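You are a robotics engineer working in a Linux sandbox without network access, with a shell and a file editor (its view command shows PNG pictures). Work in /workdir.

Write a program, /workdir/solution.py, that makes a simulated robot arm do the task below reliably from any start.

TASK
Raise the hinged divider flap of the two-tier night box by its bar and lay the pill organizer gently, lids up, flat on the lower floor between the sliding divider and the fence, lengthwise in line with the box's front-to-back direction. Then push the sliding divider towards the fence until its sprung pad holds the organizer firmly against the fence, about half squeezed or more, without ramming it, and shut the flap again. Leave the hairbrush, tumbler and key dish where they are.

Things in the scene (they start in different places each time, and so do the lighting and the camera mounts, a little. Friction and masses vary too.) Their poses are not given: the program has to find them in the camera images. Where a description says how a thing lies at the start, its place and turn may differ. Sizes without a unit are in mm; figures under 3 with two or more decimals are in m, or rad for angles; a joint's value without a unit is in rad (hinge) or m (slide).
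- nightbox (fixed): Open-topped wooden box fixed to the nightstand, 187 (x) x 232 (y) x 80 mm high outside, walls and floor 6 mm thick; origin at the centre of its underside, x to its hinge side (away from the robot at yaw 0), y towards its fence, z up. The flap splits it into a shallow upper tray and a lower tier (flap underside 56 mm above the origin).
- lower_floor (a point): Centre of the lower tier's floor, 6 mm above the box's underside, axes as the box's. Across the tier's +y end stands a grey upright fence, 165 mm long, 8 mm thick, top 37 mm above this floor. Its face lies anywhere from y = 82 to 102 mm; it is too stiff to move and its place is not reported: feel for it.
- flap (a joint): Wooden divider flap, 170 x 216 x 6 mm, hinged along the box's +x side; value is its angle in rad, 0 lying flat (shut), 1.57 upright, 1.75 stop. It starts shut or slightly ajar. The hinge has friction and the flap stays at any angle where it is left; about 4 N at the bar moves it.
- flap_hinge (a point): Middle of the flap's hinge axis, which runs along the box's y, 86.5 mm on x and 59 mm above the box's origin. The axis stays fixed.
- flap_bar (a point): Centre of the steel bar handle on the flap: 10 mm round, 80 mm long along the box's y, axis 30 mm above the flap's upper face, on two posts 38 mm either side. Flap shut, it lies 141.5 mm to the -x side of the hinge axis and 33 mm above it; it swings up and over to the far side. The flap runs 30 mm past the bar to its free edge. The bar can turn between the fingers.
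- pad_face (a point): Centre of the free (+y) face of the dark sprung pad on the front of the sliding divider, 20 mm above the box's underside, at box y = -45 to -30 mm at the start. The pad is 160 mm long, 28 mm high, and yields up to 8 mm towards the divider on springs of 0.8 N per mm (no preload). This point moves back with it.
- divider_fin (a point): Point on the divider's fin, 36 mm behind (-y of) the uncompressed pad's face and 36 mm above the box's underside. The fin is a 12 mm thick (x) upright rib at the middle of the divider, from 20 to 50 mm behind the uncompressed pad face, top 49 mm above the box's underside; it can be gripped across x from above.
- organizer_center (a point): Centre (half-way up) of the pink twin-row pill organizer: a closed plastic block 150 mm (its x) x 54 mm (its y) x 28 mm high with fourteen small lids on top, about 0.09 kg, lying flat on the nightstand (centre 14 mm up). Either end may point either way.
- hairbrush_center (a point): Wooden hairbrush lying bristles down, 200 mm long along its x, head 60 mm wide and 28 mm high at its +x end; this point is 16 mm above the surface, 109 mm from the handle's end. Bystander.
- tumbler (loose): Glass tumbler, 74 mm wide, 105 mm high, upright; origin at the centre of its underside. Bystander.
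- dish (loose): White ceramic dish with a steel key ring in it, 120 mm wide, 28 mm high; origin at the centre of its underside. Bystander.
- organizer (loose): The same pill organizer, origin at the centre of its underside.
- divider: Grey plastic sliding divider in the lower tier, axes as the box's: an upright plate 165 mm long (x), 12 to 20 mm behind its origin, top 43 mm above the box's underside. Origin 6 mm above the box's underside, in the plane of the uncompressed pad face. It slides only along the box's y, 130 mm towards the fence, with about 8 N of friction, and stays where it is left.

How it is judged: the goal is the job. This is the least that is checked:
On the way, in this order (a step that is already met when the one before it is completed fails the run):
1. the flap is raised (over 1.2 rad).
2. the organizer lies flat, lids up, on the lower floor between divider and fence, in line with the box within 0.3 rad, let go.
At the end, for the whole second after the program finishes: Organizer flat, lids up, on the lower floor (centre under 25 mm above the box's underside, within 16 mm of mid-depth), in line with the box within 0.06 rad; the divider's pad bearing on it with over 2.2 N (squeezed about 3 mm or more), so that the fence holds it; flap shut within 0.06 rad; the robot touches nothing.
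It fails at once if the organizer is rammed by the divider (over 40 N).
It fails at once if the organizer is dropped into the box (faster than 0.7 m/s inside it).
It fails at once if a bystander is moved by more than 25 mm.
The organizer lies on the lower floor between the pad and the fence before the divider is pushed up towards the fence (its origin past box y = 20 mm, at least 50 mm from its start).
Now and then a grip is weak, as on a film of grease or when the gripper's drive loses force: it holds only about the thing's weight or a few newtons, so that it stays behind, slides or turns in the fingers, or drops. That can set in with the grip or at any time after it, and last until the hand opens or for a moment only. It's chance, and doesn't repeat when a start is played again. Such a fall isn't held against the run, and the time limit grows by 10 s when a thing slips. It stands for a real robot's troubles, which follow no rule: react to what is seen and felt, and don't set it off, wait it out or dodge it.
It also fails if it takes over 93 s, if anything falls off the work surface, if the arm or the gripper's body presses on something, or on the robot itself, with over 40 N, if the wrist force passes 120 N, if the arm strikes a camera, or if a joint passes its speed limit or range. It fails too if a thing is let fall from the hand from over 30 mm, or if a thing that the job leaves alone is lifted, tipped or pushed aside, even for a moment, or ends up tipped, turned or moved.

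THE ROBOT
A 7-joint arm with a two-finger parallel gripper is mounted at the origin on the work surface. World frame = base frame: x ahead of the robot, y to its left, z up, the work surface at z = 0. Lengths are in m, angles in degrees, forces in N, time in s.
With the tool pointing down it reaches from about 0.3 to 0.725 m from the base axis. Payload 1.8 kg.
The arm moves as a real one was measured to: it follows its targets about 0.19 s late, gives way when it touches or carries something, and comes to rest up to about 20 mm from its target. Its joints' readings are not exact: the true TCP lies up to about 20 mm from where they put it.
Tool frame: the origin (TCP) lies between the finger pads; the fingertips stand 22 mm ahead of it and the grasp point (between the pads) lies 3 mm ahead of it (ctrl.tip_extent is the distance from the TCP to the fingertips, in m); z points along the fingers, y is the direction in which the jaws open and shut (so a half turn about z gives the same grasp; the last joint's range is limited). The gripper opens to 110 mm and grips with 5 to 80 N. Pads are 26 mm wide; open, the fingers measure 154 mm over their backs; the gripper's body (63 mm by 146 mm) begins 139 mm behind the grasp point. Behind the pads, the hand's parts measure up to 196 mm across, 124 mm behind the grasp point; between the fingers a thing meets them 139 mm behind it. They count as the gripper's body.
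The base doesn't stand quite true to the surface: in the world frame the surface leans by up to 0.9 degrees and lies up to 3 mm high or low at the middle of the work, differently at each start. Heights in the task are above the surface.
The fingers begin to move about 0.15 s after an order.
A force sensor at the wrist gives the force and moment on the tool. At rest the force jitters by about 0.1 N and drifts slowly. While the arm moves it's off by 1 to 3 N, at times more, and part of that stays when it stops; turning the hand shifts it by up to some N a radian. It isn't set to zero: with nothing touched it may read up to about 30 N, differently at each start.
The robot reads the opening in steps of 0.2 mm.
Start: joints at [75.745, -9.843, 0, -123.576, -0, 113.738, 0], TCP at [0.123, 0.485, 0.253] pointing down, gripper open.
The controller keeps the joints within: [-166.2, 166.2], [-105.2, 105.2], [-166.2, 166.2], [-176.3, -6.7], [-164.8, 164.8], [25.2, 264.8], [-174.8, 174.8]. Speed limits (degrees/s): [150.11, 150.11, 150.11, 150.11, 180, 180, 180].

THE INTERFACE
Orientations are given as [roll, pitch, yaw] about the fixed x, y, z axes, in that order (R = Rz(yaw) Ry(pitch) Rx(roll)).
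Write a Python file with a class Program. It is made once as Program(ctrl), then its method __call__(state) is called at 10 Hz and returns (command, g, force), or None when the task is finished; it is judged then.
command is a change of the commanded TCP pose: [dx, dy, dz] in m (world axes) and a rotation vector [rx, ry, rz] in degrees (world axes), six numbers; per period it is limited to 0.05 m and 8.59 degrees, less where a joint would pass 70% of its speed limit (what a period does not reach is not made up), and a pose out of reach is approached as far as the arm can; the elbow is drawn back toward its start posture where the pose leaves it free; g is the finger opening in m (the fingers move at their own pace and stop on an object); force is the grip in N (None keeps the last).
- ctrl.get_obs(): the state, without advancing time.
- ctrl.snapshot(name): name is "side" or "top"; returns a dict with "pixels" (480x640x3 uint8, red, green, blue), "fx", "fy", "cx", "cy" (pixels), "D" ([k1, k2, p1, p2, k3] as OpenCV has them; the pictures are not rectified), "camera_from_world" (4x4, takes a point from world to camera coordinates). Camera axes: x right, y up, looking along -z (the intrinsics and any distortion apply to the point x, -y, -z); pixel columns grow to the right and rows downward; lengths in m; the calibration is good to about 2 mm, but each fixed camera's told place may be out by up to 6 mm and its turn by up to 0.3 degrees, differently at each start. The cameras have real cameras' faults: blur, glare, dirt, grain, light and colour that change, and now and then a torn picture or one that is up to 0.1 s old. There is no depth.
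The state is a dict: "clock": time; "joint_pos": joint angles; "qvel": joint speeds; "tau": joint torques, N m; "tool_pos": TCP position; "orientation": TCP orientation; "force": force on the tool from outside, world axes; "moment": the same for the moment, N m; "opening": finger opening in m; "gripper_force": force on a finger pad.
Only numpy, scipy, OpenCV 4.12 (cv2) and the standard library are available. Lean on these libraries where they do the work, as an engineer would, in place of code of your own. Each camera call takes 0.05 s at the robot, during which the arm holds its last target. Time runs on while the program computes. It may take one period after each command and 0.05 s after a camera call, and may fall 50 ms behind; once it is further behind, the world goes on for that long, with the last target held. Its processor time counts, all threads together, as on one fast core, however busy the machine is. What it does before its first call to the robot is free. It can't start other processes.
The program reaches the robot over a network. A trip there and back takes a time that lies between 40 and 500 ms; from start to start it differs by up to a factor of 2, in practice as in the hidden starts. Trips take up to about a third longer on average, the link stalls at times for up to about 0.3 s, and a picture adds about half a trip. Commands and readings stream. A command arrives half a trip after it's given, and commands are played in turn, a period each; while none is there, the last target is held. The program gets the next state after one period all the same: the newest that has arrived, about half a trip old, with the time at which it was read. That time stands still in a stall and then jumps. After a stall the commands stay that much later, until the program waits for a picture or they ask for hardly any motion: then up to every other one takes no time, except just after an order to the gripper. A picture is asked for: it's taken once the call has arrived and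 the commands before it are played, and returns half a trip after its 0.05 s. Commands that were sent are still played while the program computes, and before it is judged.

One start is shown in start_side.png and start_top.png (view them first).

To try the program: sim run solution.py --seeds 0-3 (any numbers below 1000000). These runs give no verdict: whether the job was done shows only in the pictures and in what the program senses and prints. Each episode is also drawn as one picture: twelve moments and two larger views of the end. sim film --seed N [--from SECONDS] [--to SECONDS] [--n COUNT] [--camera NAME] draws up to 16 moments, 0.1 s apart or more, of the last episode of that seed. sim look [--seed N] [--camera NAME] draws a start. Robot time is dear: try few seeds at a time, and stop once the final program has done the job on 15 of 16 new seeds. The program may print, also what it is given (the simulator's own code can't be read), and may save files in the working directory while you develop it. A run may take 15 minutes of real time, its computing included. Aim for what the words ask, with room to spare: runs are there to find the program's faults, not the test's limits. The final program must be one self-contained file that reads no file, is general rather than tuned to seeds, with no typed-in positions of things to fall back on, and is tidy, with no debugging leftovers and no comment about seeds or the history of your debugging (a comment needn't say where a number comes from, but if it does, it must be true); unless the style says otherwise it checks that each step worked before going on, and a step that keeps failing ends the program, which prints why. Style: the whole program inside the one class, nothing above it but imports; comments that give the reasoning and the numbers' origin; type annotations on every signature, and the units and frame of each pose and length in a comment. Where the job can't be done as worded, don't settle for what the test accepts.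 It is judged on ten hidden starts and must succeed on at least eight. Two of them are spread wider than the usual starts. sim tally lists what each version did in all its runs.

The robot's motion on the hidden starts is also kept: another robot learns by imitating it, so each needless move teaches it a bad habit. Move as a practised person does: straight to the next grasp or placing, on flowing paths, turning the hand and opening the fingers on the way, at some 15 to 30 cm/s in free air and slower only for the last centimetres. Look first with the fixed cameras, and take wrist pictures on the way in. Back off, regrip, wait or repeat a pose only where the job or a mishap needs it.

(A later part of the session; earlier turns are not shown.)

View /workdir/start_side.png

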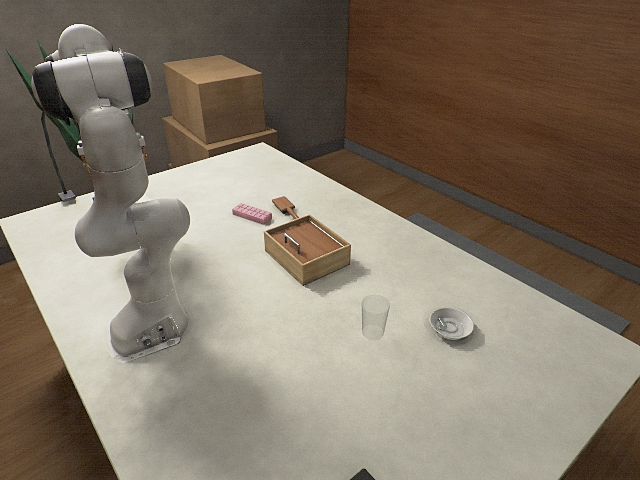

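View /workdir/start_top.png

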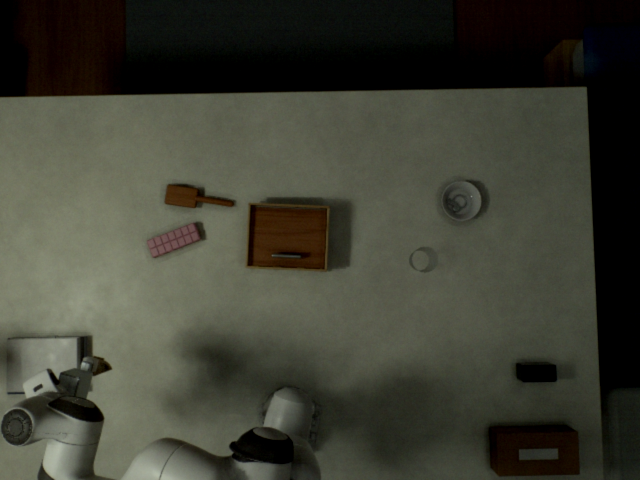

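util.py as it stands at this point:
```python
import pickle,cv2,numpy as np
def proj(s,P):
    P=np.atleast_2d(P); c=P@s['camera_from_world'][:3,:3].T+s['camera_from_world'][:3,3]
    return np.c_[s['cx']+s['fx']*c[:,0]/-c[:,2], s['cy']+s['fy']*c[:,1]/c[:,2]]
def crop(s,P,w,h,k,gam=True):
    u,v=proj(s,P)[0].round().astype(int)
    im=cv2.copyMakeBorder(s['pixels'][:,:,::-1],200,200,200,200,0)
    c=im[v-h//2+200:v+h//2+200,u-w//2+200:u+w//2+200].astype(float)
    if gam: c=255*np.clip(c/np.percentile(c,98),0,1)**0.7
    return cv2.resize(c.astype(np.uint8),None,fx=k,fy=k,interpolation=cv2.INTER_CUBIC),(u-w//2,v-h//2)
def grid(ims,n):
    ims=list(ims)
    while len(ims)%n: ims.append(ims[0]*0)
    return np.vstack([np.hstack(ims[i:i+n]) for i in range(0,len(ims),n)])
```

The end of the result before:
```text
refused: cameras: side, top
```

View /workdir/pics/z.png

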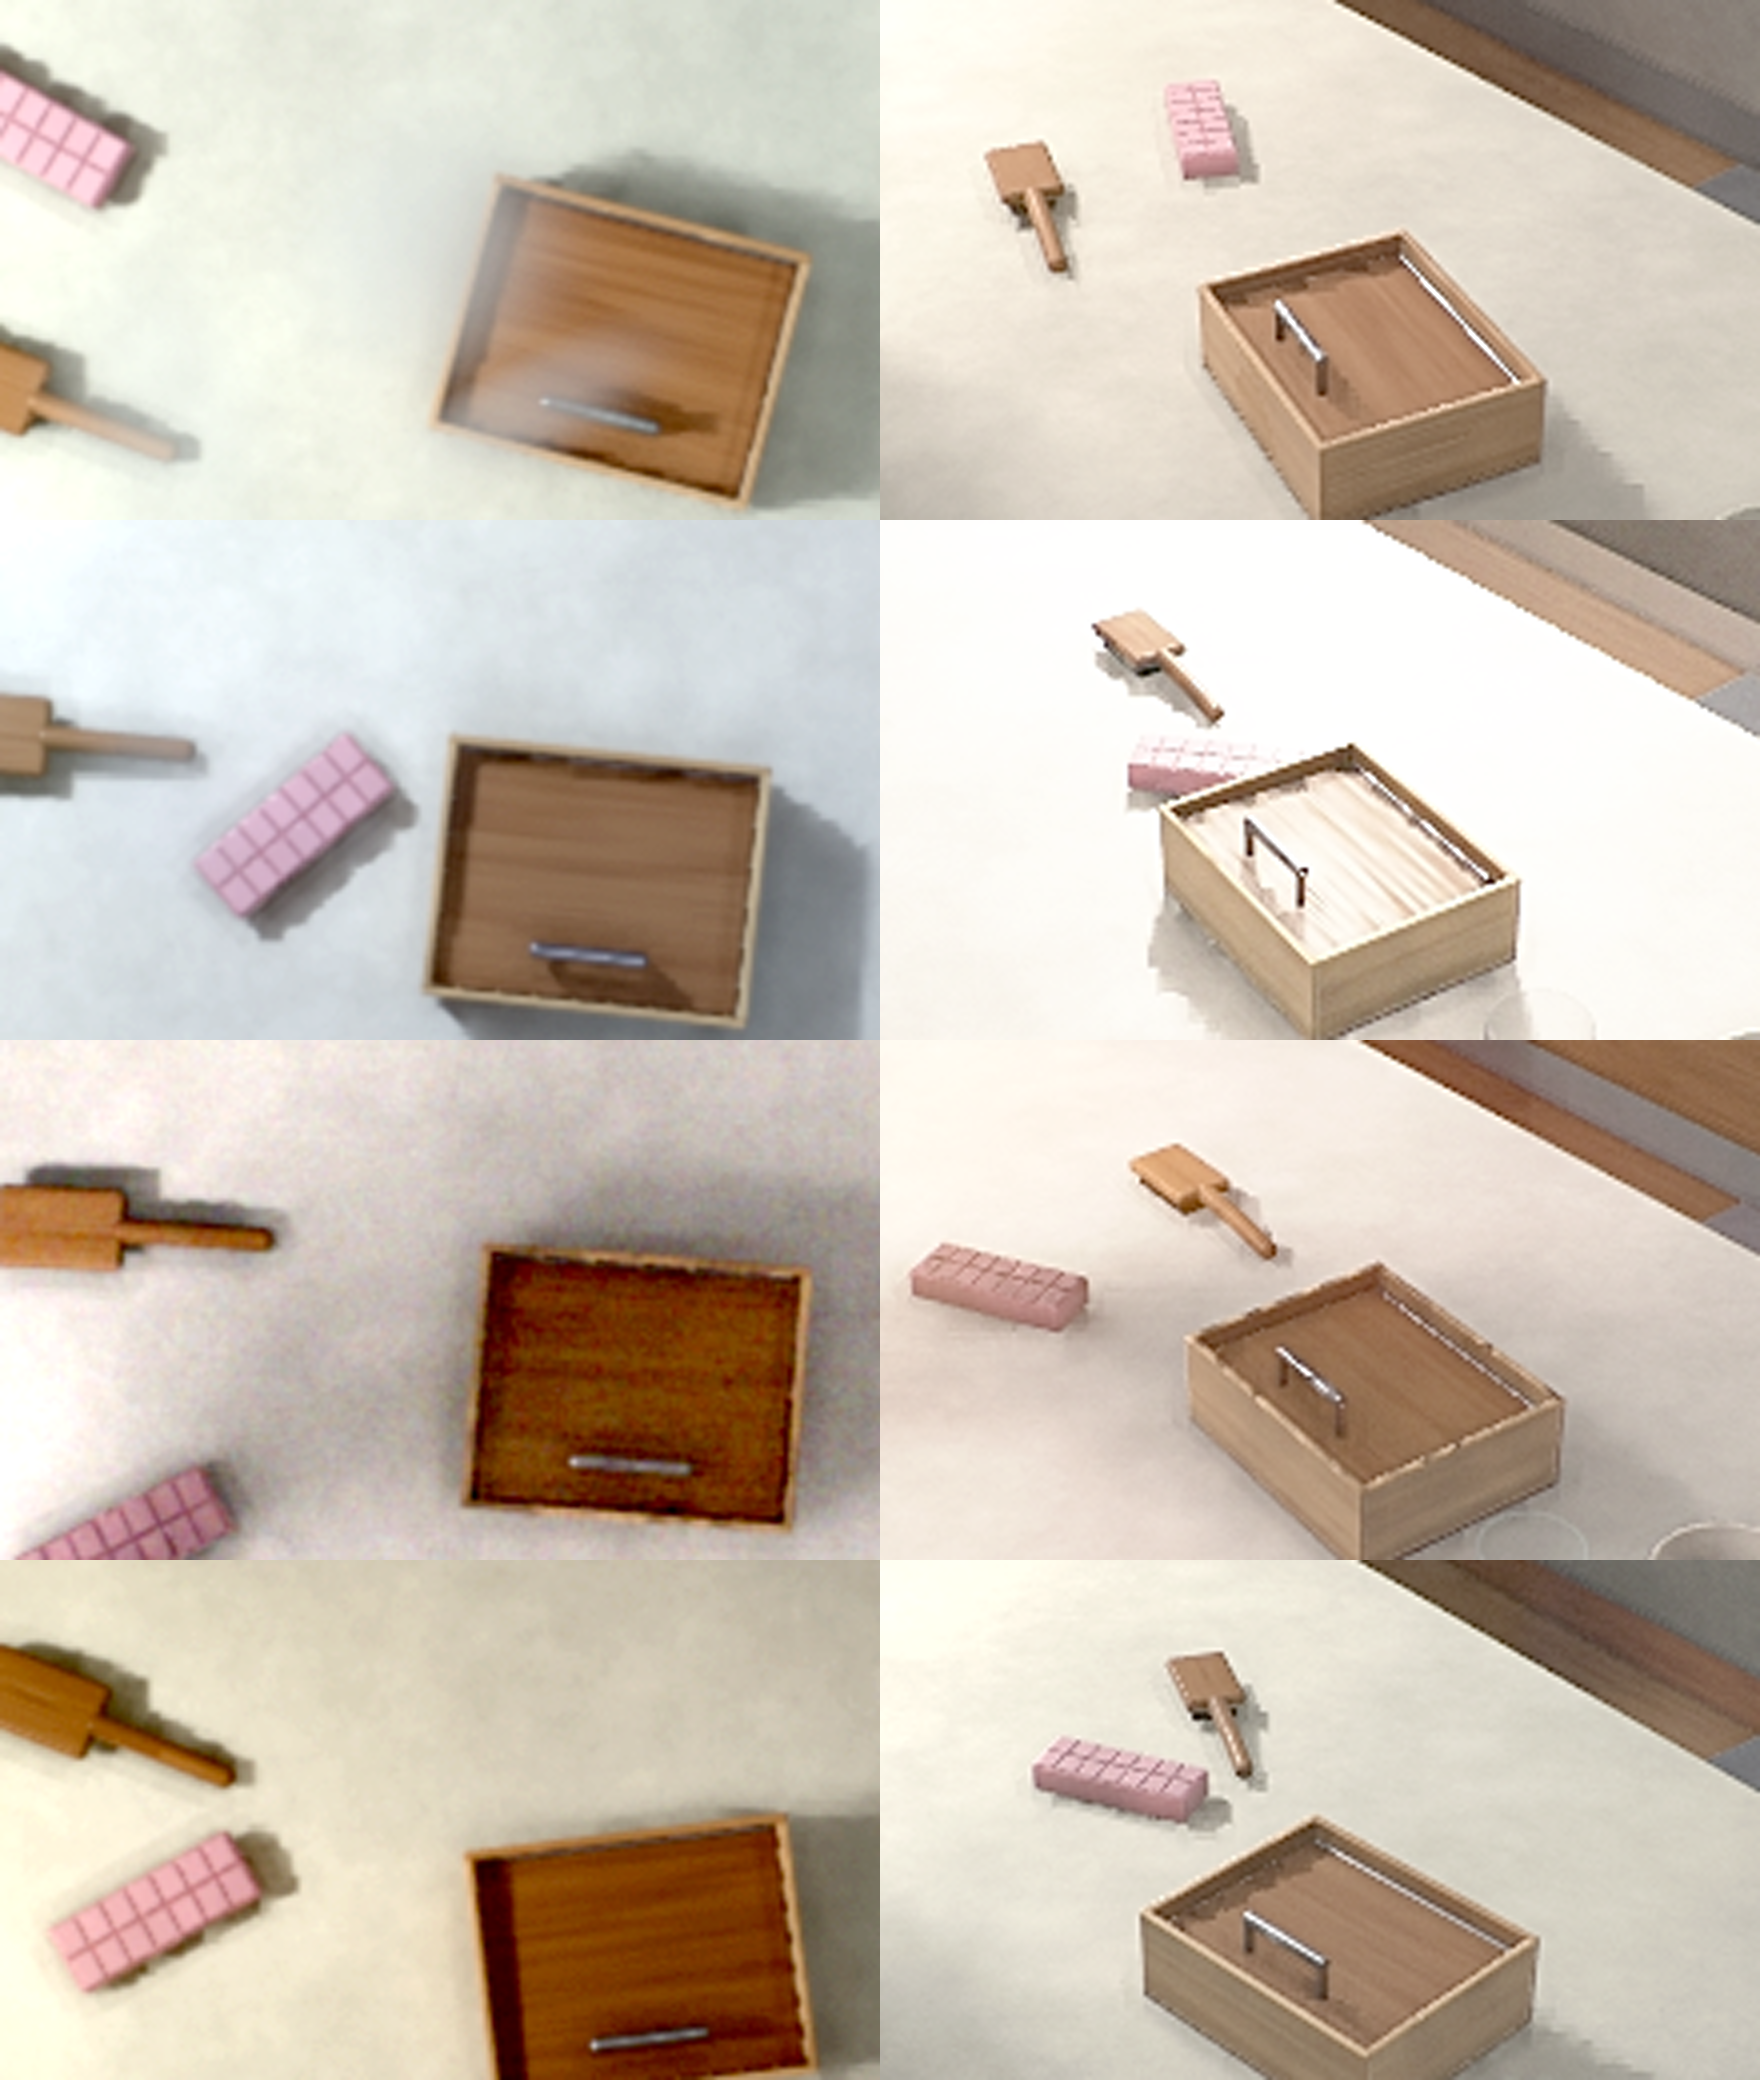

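```bash
cd /workdir; cat > exp1.py <<'E'
import numpy as np, pickle
from scipy.spatial.transform import Rotation as Ro
class Program:
    def __init__(s, ctrl):
        s.c=ctrl; s.log=[]; s.pics=[]; s.g=s.run(); s.open=.11
    def __call__(s, st):
        s.st=st
        r=next(s.g,None)
        if r is None:
            f='/workdir/data/e1_%d.pkl'%int(abs(s.pics[0]['top']['camera_from_world'][0][3])*1e8)
            pickle.dump((s.log,s.pics),open(f,'wb')); print(f)
        return r
    def pic(s):
        s.pics.append(dict(top=s.c.snapshot('top'),side=s.c.snapshot('side'),st=s.c.get_obs()))
    def go(s,q,T,w=10):
        q0=s.q.copy(); n=int(T*10)
        for i in range(1,n+w+1):
            t=min(i/n,1); t=t*t*(3-2*t)
            qq=q0+(np.array(q)-q0)*t; d=qq-s.q; s.q=qq
            s.log.append((s.st,qq))
            yield np.r_[d[:3],0,0,d[3]],s.open,30
    def run(s):
        s.q=np.r_[s.st['tool_pos'],s.st['orientation'][2]]
        s.pic()
        yield from s.go([.35,.25,.2,90],1.8); s.pic()
        s.open=.04
        yield from s.go([.49,-.08,.14,90],1.8); s.pic()
        s.open=.01
        yield from s.go([.68,-.08,.2,90],1.8); s.pic()
        s.open=.08
        yield from s.go([.55,.25,.14,0],1.8); s.pic()
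        yield from s.go([.55,-.08,.14,0],1.8); s.pic()
        for k in range(3):
            for sg in (1,-1):
                q=s.q.copy(); q[k]+=.03*sg
                yield from s.go(q,1.5,4)
E
sim run exp1.py --seeds 0-2; python3 -c "import matplotlib; print(1)"
```

```text
seed 0: ran (28.11 s)
  peaks (forces smoothed over 0.04 s; joint_speed as a share of its limit): {'wrist_N': 1.44, 'joint_speed': 0.56}
  printed:
    /workdir/data/e1_9529624.pkl
seed 1: ran (28.08 s)
  peaks (forces smoothed over 0.04 s; joint_speed as a share of its limit): {'wrist_N': 1.44, 'joint_speed': 0.56}
  printed:
    /workdir/data/e1_10406974.pkl
seed 2: ran (28.47 s)
  peaks (forces smoothed over 0.04 s; joint_speed as a share of its limit): {'wrist_N': 1.42, 'joint_speed': 0.56}
  printed:
    /workdir/data/e1_6310353.pkl
seed 0 drawn, picture: /workdir/pics/film_15_0.png
seed 1 drawn, picture: /workdir/pics/film_15_1.png
seed 2 drawn, picture: /workdir/pics/film_15_2.png
3 run
Traceback (most recent call last):
  File "<string>", line 1, in <module>
    import matplotlib; print(1)
    ^^^^^^^^^^^^^^^^^
ModuleNotFoundError: No module named 'matplotlib'
```

```bash
cd /workdir; cat > a1.py <<'E'
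from util import *
np.set_printoptions(precision=1,suppress=True,linewidth=200)
ims=[]
for f in ('9529624','10406974','6310353'):
    log,pics=pickle.load(open(f'data/e1_{f}.pkl','rb'))
    for n in ('top','side'):
        for p in pics:
            c,o=crop(p[n],p['st']['tool_pos']+[0,0,.03],84,84,4)
            u=(proj(p[n],p['st']['tool_pos']-[0,0,.022])[0]-o+.5)*4
            cv2.circle(c,tuple(u.astype(int)),2,(0,255,0),-1); ims.append(c)
    if f=='9529624':
        for i,(st,q) in enumerate(log):
            if i%2==0: print(i,st['clock'],q[:3]*1e3,(st['tool_pos']-q[:3])*1e3,(st['orientation']-[180,0,q[3]]+180)%360-180,st['force']-log[0][0]['force'],st['opening'])
cv2.imwrite('pics/z.png',grid(ims,6))
E
python3 a1.py
```

View /workdir/pics/z.png

```text
0 0.0 [125.  482.1 250.7] [-2.   2.1  0.5] [-0.   0.2 -0.1] [0. 0. 0.] 0.1104
2 0.4083 [139.8 466.8 247.3] [-16.8  17.3   3.8] [ 0.   0.2 -1.1] [-0.2 -0.1  0.1] 0.1104
4 0.6083 [165.8 440.  241.5] [-39.6  41.1   7.1] [ 0.1  0.5 -2.9] [-1.3  0.7  0.3] 0.10992
6 0.8083 [199.3 405.5 233.9] [-55.7  59.5   7.4] [ 0.5  1.4 -4.2] [-1.9  0.4 -0.3] 0.10992
8 1.0083 [236.5 367.1 225.6] [-60.3  68.5   9.5] [ 0.7  1.6 -5. ] [ 0.2  1.  -0.5] 0.10992
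10 1.2083 [273.7 328.7 217.2] [-59.7  69.   11.3] [ 0.8  1.6 -5.3] [ 0.8  1.5 -0.4] 0.10992
12 1.4083 [307.2 294.2 209.6] [-55.3  62.9  10.9] [ 1.   1.4 -5.2] [-0.4  1.3 -0.7] 0.10992
14 1.6083 [333.2 267.3 203.8] [-46.   50.9   8.6] [ 1.1  1.2 -4.6] [0.1 1.4 0.5] 0.10992
16 1.8083 [348.  252.1 200.5] [-31.2  33.5   4.8] [ 1.3  0.9 -3.6] [-0.1  0.3 -1. ] 0.10992
18 2.0083 [350. 250. 200.] [-13.4  12.5   1.2] [ 1.4  0.5 -2.3] [ 0.5 -0.7 -0.3] 0.10992
20 2.2083 [350. 250. 200.] [-4.8  2.1  0.2] [ 1.3  0.3 -1.6] [-0.9 -0.  -0.1] 0.10992
22 2.4083 [350. 250. 200.] [-3.4  0.2  0.2] [ 1.1  0.4 -1.3] [-0.2  0.1 -0.6] 0.10992
24 2.6083 [350. 250. 200.] [-3.3 -0.2  0.6] [ 0.8  0.6 -1.1] [-0.1  0.2 -0.4] 0.10992
26 2.8083 [350. 250. 200.] [-2.5 -1.6  0.9] [ 0.5  0.9 -1. ] [-0.2  0.1 -0.3] 0.10992
28 3.0083 [351.2 247.1 199.5] [-3.5  0.7  1.7] [ 0.4  0.9 -0.9] [-0.2  0.1 -0. ] 0.10992
30 3.4417 [360.4 225.6 195.6] [-12.6  21.6   5.8] [ 0.4  1.  -0.9] [-0.3  0.4 -0. ] 0.10944000000000001
32 3.6417 [376.4 187.8 188.7] [-24.8  51.6  10.6] [ 0.5  1.  -0.8] [-1.2  0.7 -1. ] 0.04728
34 3.8417 [397.1 139.1 179.8] [-34.   76.2  13.3] [ 0.8  0.9 -0.9] [-0.2  1.3  0.4] 0.04008
36 4.0417 [420.  85. 170.] [-38.7  89.9  14.8] [ 1.3  0.4 -1.2] [-0.4  0.7  0.7] 0.04008
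38 4.2417 [442.9  30.9 160.2] [-40.8  91.8  17.4] [ 1.2 -0.1 -1.4] [ 0.1 -0.4  0.8] 0.04008
40 4.4417 [463.6 -17.8 151.3] [-41.9  86.9  17. ] [ 0.9 -0.8 -1.4] [-0.1 -0.3 -0.1] 0.04008
42 4.6417 [479.6 -55.6 144.4] [-40.6  71.9  12.4] [ 0.6 -0.8 -1.2] [ 0.8 -0.  -0.7] 0.04008
44 4.8333 [488.8 -77.1 140.5] [-32.5  48.5   9. ] [ 0.4 -0.3 -1. ] [-0.  -0.5 -0.6] 0.04008
46 5.0417 [490. -80. 140.] [-19.   18.    3.2] [ 0.5 -0.1 -1. ] [ 0.  -1.1 -0.5] 0.04008
48 5.2417 [490. -80. 140.] [-11.8   1.5  -1.2] [ 0.8  0.2 -1. ] [ 0.3 -1.2 -0.1] 0.04008
50 5.4333 [490. -80. 140.] [-10.    0.4  -2.3] [ 0.9  0.3 -1. ] [-0.2  0.1 -0.3] 0.04008
52 5.6417 [490. -80. 140.] [-9.4  2.2 -1.7] [ 0.8  0.3 -0.9] [-0.4  0.2 -0.3] 0.04008
54 5.8417 [490. -80. 140.] [-9.3  1.8 -1.3] [ 0.8  0.4 -0.9] [ 0.  -0.  -0.3] 0.04008
56 6.0417 [491.7 -80.  140.5] [-11.1   1.5  -1.7] [ 0.8  0.4 -0.9] [-0.1  0.1 -0.1] 0.04008
58 6.4667 [504.1 -80.  144.4] [-23.5   1.4  -5.8] [ 0.8  0.4 -0.9] [-0.4  0.2 -0.1] 0.03936
60 6.6667 [525.8 -80.  151.3] [-40.4   1.8 -10.8] [ 0.5  0.3 -0.9] [-0.1  0.2 -0.4] 0.0108
62 6.8667 [553.9 -80.  160.2] [-50.7   1.7 -14. ] [-0.4  0.4 -1. ] [-0.6  0.4  0.9] 0.01008
64 7.0667 [585. -80. 170.] [-57.2   1.4 -16.1] [-0.9  0.5 -1. ] [-1.   0.1  0.2] 0.01008
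66 7.2583 [616.1 -80.  179.8] [-61.    1.2 -16.8] [-1.   0.6 -1. ] [-0.7  0.8 -0.5] 0.01008
68 7.4667 [644.2 -80.  188.7] [-56.9   1.  -15.3] [-0.9  0.7 -1. ] [-0.7  0.9 -0.1] 0.01008
70 7.6667 [665.9 -80.  195.6] [-48.6   0.7 -13.1] [-0.8  0.8 -1.1] [-0.9  0.4 -0.9] 0.01008
72 7.8667 [678.3 -80.  199.5] [-34.6   0.4  -9.8] [-0.7  1.  -1. ] [0.3 0.3 0.6] 0.01008
74 8.0667 [680. -80. 200.] [-16.4  -0.2  -5.6] [-0.6  1.  -0.8] [-0.3  0.8  0.1] 0.01008
76 8.2667 [680. -80. 200.] [-5.6 -0.6 -4.3] [-0.5  1.  -0.7] [0.1 0.2 0. ] 0.01008
78 8.4667 [680. -80. 200.] [-3.  -0.3 -4.7] [-0.4  0.8 -0.7] [-0.5 -0.   0.1] 0.01008
80 8.6667 [680. -80. 200.] [-2.6  0.5 -4.4] [-0.4  0.5 -0.7] [-0.4 -0.2 -0.2] 0.01008
82 8.8667 [680. -80. 200.] [-2.4  1.5 -4.4] [-0.4  0.3 -0.6] [-0.4  0.2 -0.3] 0.01008
84 9.0667 [678.8 -77.1 199.5] [-1.  -0.6 -4. ] [-0.4  0.1  0.2] [-0.7 -0.3 -0.1] 0.01008
86 9.45 [670.4 -55.6 195.6] [  7.6 -21.3  -0.2] [-0.5 -0.2  6.1] [-0.4 -0.1  0.1] 0.01008
88 9.7 [655.5 -17.8 188.7] [ 23.  -52.8   6.3] [-0.4 -0.4 14.8] [ 0.2 -0.6  0.2] 0.07272
90 9.9 [636.3  30.9 179.8] [ 36.3 -77.7   8. ] [ 0.6 -0.7 21. ] [-0.9 -0.5 -0.6] 0.07992
92 10.1 [615.  85. 170.] [ 44.1 -85.9   8.4] [ 1.4 -0.6 24.7] [ 1.4 -0.7 -0.1] 0.07992
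94 10.3 [593.7 139.1 160.2] [ 45.7 -84.5  10.1] [ 1.6 -0.1 26. ] [ 0.5 -1.1  0.9] 0.07992
96 10.5 [574.5 187.8 151.3] [ 41.2 -76.8   9.8] [ 1.6  0.4 24.7] [ 0.6 -1.   1.5] 0.07992
98 10.7 [559.6 225.6 144.4] [ 32.4 -61.5   7.1] [ 1.3  0.9 20.8] [ 1.7 -1.1  1.9] 0.07992
100 10.9 [551.2 247.1 140.5] [ 20.5 -38.    2.5] [ 0.9  1.2 14.4] [ 1.2 -0.7 -0.6] 0.07992
102 11.1 [550. 250. 140.] [ 6.8 -9.3 -2.5] [0.6 1.3 6.2] [-0.  -0.8 -0.8] 0.07992
104 11.3 [550. 250. 140.] [ 0.1  4.2 -4.4] [0.5 1.3 1.9] [-0.6 -0.   0.1] 0.07992
106 11.5 [550. 250. 140.] [ 0.   4.7 -4.5] [0.5 1.3 1. ] [ 0.2 -0.5 -0.6] 0.07992
108 11.7 [550. 250. 140.] [ 0.1  4.6 -4.5] [0.4 1.3 0.9] [ 0.3 -0.4 -0.3] 0.07992
110 11.9 [550. 250. 140.] [ 0.1  4.6 -4.5] [0.4 1.3 0.8] [ 0.5 -0.3 -0.3] 0.07992
112 12.1 [550.  247.1 140. ] [ 0.1  7.5 -4.5] [0.4 1.3 0.8] [ 0.3 -0.4 -0.4] 0.07992
114 12.5333 [550.  225.6 140. ] [ 0.1 28.9 -4.5] [0.4 1.3 0.8] [ 0.5  0.2 -0.1] 0.07992
116 12.7333 [550.  187.8 140. ] [ 0.9 60.7 -5.7] [0.3 1.3 0.4] [-0.2  0.5  0.2] 0.07992
118 12.9333 [550.  139.1 140. ] [ 3.2 82.8 -6.9] [ 0.   1.3 -0.9] [ 0.4  0.4 -0.3] 0.07992
120 13.1333 [550.  85. 140.] [ 5.8 91.5 -6.4] [-0.1  1.2 -1.3] [ 0.3 -0.   0.6] 0.07992
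122 13.3333 [550.   30.9 140. ] [ 6.6 91.  -5.6] [-0.2  1.2 -1.4] [ 0.6 -0.  -0.1] 0.07992
124 13.5333 [550.  -17.8 140. ] [ 5.6 83.1 -5.1] [-0.2  1.2 -1.4] [-0.1  1.4 -1.2] 0.07992
126 13.7333 [550.  -55.6 140. ] [ 4.  67.1 -4.7] [-0.2  1.2 -1.4] [-0.4 -0.2  0.2] 0.07992
128 13.9333 [550.  -77.1 140. ] [ 2.3 42.8 -4.5] [-0.3  1.2 -1.4] [-0.7 -1.4  0.1] 0.07992
130 14.1333 [550. -80. 140.] [-0.3 13.7 -4.3] [-0.3  1.1 -1.3] [ 0.  -0.9 -0.2] 0.07992
132 14.3333 [550. -80. 140.] [-2.   0.  -4.2] [-0.3  1.1 -1.3] [ 0.2 -1.   0.2] 0.07992
134 14.5333 [550. -80. 140.] [-2.  -0.1 -4.3] [-0.2  1.1 -1.2] [ 0.5 -0.4  0.2] 0.07992
136 14.7333 [550. -80. 140.] [-1.7  1.6 -4.4] [-0.2  1.1 -1. ] [ 0.3 -0.3 -0.2] 0.07992
138 14.9333 [550. -80. 140.] [-1.7  1.7 -4.5] [-0.1  1.1 -1.1] [ 0.4 -0.5 -0.3] 0.07992
140 15.1333 [550.4 -80.  140. ] [-2.1  1.8 -4.6] [-0.   1.1 -1.1] [ 0.1 -0.3 -0. ] 0.07992
142 15.5583 [553.1 -80.  140. ] [-4.7  2.1 -4.8] [ 0.1  1.1 -1.1] [ 0.1 -0.9 -0.1] 0.07992
144 15.7583 [557.8 -80.  140. ] [-9.1  2.5 -4.8] [ 0.1  1.  -1. ] [ 0.8 -0.4 -0.1] 0.07992
146 15.9583 [563.5 -80.  140. ] [-14.2   3.1  -4.7] [ 0.2  0.9 -1. ] [ 0.2 -0.1 -0.3] 0.07992
148 16.1583 [569.4 -80.  140. ] [-17.6   3.7  -2.6] [ 0.2  0.7 -0.9] [ 0.1 -0.3 -0.2] 0.07992
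150 16.3583 [574.7 -80.  140. ] [-17.4   3.7  -0.5] [ 0.2  0.3 -0.8] [ 0.2 -0.8  0. ] 0.07992
152 16.5583 [578.5 -80.  140. ] [-14.8   3.4  -0.8] [ 0.1  0.1 -0.8] [ 0.1 -0.5 -0.2] 0.07992
154 16.7583 [580. -80. 140.] [-10.5   3.1  -1.8] [ 0.1 -0.  -0.7] [ 0.   0.1 -0.2] 0.07992
156 16.95 [580. -80. 140.] [-6.4  2.9 -2.2] [ 0.  -0.2 -0.7] [ 0.5 -0.9 -0.3] 0.07992
158 17.1583 [580. -80. 140.] [-4.7  2.9 -2.4] [ 0.1 -0.2 -0.7] [ 0.2 -0.3  0.3] 0.07992
160 17.3583 [578.5 -80.  140. ] [-3.   3.  -2.4] [ 0.1 -0.2 -0.7] [ 0.1 -0.6  0. ] 0.07992
162 17.5583 [574.7 -80.  140. ] [ 0.8  3.1 -2.4] [ 0.2 -0.2 -0.7] [ 0.  -0.7 -0.2] 0.07992
164 17.7583 [569.4 -80.  140. ] [ 6.1  3.  -2.4] [ 0.2 -0.2 -0.7] [-0.1 -0.5 -0.1] 0.07992
166 17.9583 [563.5 -80.  140. ] [11.9  2.6 -2.5] [ 0.2 -0.2 -0.7] [ 0.2 -0.3 -0.1] 0.07992
168 18.1583 [557.8 -80.  140. ] [15.9  2.1 -4. ] [ 0.3 -0.  -0.8] [ 0.3 -0.4 -0.3] 0.07992
170 18.3583 [553.1 -80.  140. ] [15.8  2.1 -6.9] [ 0.4  0.4 -0.9] [ 0.4 -0.6  0.4] 0.07992
172 18.5583 [550.4 -80.  140. ] [12.7  2.5 -7. ] [ 0.5  0.6 -1. ] [-0.3 -0.3  0.6] 0.07992
174 18.7583 [550. -80. 140.] [ 8.   2.9 -5.9] [ 0.6  0.7 -1. ] [ 0.1 -0.3  0.1] 0.07992
176 18.9583 [550. -80. 140.] [ 5.1  3.3 -5.4] [ 0.6  0.7 -1. ] [ 0.6 -0.6 -0.1] 0.07992
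178 19.1583 [550.  -79.6 140. ] [ 4.3  3.2 -5.4] [ 0.7  0.8 -1. ] [ 0.5 -0.5 -0. ] 0.07992
180 19.3583 [550.  -76.9 140. ] [ 4.3  0.6 -5.5] [ 0.7  0.8 -1. ] [ 0.3 -0.6 -0.6] 0.07992
182 19.5583 [550.  -72.2 140. ] [ 4.3 -3.1 -5.6] [ 0.7  0.8 -0.9] [ 0.9 -0.5  0. ] 0.07992
184 19.7583 [550.  -66.5 140. ] [ 4.4 -5.7 -5.7] [ 0.7  0.8 -0.6] [ 0.2 -0.5  0. ] 0.07992
186 19.9583 [550.  -60.6 140. ] [ 4.2 -7.  -5.7] [ 0.8  0.8 -0.2] [ 0.2 -0.5  0.4] 0.07992
188 20.1583 [550.  -55.3 140. ] [ 4.  -7.2 -5.7] [0.9 0.8 0.3] [ 0.5 -0.8  0. ] 0.07992
190 20.3583 [550.  -51.5 140. ] [ 3.7 -6.  -5.6] [0.9 0.9 0.7] [-0.1 -0.7 -0.2] 0.07992
192 20.5583 [550. -50. 140.] [ 3.5 -3.1 -5.6] [1.  0.9 0.7] [ 0.7 -0.3 -0.2] 0.07992
194 20.7583 [550. -50. 140.] [ 3.4 -0.3 -5.5] [1.  0.9 0.7] [ 0.4 -0.2 -0.2] 0.07992
196 20.9583 [550. -50. 140.] [ 3.3  0.4 -5.5] [1.  0.9 0.7] [ 0.4 -0.4  0.1] 0.07992
198 21.1583 [550.  -51.5 140. ] [ 3.3  1.8 -5.5] [1.  0.9 0.7] [ 0.3 -0.4 -0. ] 0.07992
200 21.3583 [550.  -55.3 140. ] [ 3.3  5.6 -5.5] [1.  0.9 0.7] [ 0.3 -0.2  0.1] 0.07992
202 21.5583 [550.  -60.6 140. ] [ 3.3 10.9 -5.5] [1.  0.9 0.7] [ 0.3 -0.2  0.1] 0.07992
204 21.7583 [550.  -66.5 140. ] [ 3.2 16.  -5.5] [1.  0.9 0.6] [0.5 0.6 0.3] 0.07992
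206 21.9583 [550.  -72.2 140. ] [ 2.7 16.7 -5.5] [1.  0.9 0.1] [ 0.5  0.5 -0.1] 0.07992
208 22.1583 [550.  -76.9 140. ] [ 2.  15.  -5.5] [ 0.9  0.9 -0.5] [-0.  -0.  -0.5] 0.07992
210 22.3583 [550.  -79.6 140. ] [ 1.4 12.5 -5.5] [ 0.8  0.9 -0.9] [0.1 0.4 0. ] 0.07992
212 22.5583 [550. -80. 140.] [ 0.9  9.1 -5.5] [ 0.8  0.9 -1.3] [ 0.4 -0.5 -0. ] 0.07992
214 22.7583 [550. -80. 140.] [ 0.7  7.3 -5.5] [ 0.8  0.9 -1.3] [ 0.1 -0.3 -0. ] 0.07992
216 22.9583 [550.  -80.  140.4] [ 0.7  7.1 -5.9] [ 0.8  0.9 -1.4] [ 0.2  0.  -0.2] 0.07992
218 23.1583 [550.  -80.  143.1] [ 0.7  7.1 -8.6] [ 0.8  0.9 -1.3] [ 0.3 -0.1 -0. ] 0.07992
220 23.3583 [550.  -80.  147.8] [  0.7   7.  -13.2] [ 0.8  0.9 -1.4] [ 0.5 -0.1 -0.2] 0.07992
222 23.5583 [550.  -80.  153.5] [  1.4   6.7 -16.8] [ 0.7  0.7 -1.4] [ 0.9 -0.2 -0.2] 0.07992
224 23.7583 [550.  -80.  159.4] [  3.    6.5 -18.2] [ 0.7  0.2 -1.4] [ 0.3 -0.   0.1] 0.07992
226 23.9583 [550.  -80.  164.7] [  4.8   6.2 -18.1] [ 0.6 -0.3 -1.4] [ 1.  -0.1 -0.3] 0.07992
228 24.1583 [550.  -80.  168.5] [  4.9   6.1 -16.8] [ 0.6 -0.6 -1.4] [ 0.3 -0.2  0.2] 0.07992
230 24.3583 [550. -80. 170.] [  4.6   6.1 -13.3] [ 0.6 -0.6 -1.4] [ 0.1 -0.4  0.1] 0.07992
232 24.55 [550. -80. 170.] [ 4.6  6.  -9.9] [ 0.6 -0.6 -1.4] [ 0.3 -0.1  0.1] 0.07992
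234 24.7583 [550. -80. 170.] [ 4.6  5.9 -9. ] [ 0.6 -0.6 -1.4] [-0.2  0.2 -0.1] 0.07992
236 24.95 [550.  -80.  168.5] [ 4.5  5.8 -7.6] [ 0.6 -0.6 -1.4] [ 0.1 -0.1 -0.1] 0.07992
238 25.1583 [550.  -80.  164.7] [ 4.5  5.8 -3.8] [ 0.6 -0.6 -1.4] [ 0.  -0.2  0.1] 0.07992
240 25.3583 [550.  -80.  159.4] [4.5 5.7 1.5] [ 0.6 -0.6 -1.4] [ 0.1  0.  -0.1] 0.07992
242 25.5583 [550.  -80.  153.5] [4.4 5.5 7.4] [ 0.6 -0.6 -1.4] [ 0.   0.1 -0. ] 0.07992
244 25.7583 [550.  -80.  147.8] [ 2.7  5.7 10.7] [ 0.6 -0.3 -1.4] [0.2 0.  1. ] 0.07992
246 25.9583 [550.  -80.  143.1] [-0.3  6.   9.6] [ 0.7  0.3 -1.4] [ 0.4 -0.7  0.5] 0.07992
248 26.1583 [550.  -80.  140.4] [-2.   6.1  6.9] [ 0.7  0.7 -1.4] [ 0.7 -1.  -0.7] 0.07992
250 26.3583 [550. -80. 140.] [-2.1  6.   3.1] [ 0.7  0.8 -1.4] [ 0.2 -0.8 -0.3] 0.07992
252 26.5583 [550. -80. 140.] [-2.1  5.9  1. ] [ 0.7  0.8 -1.4] [ 0.2 -0.1 -0.2] 0.07992
```

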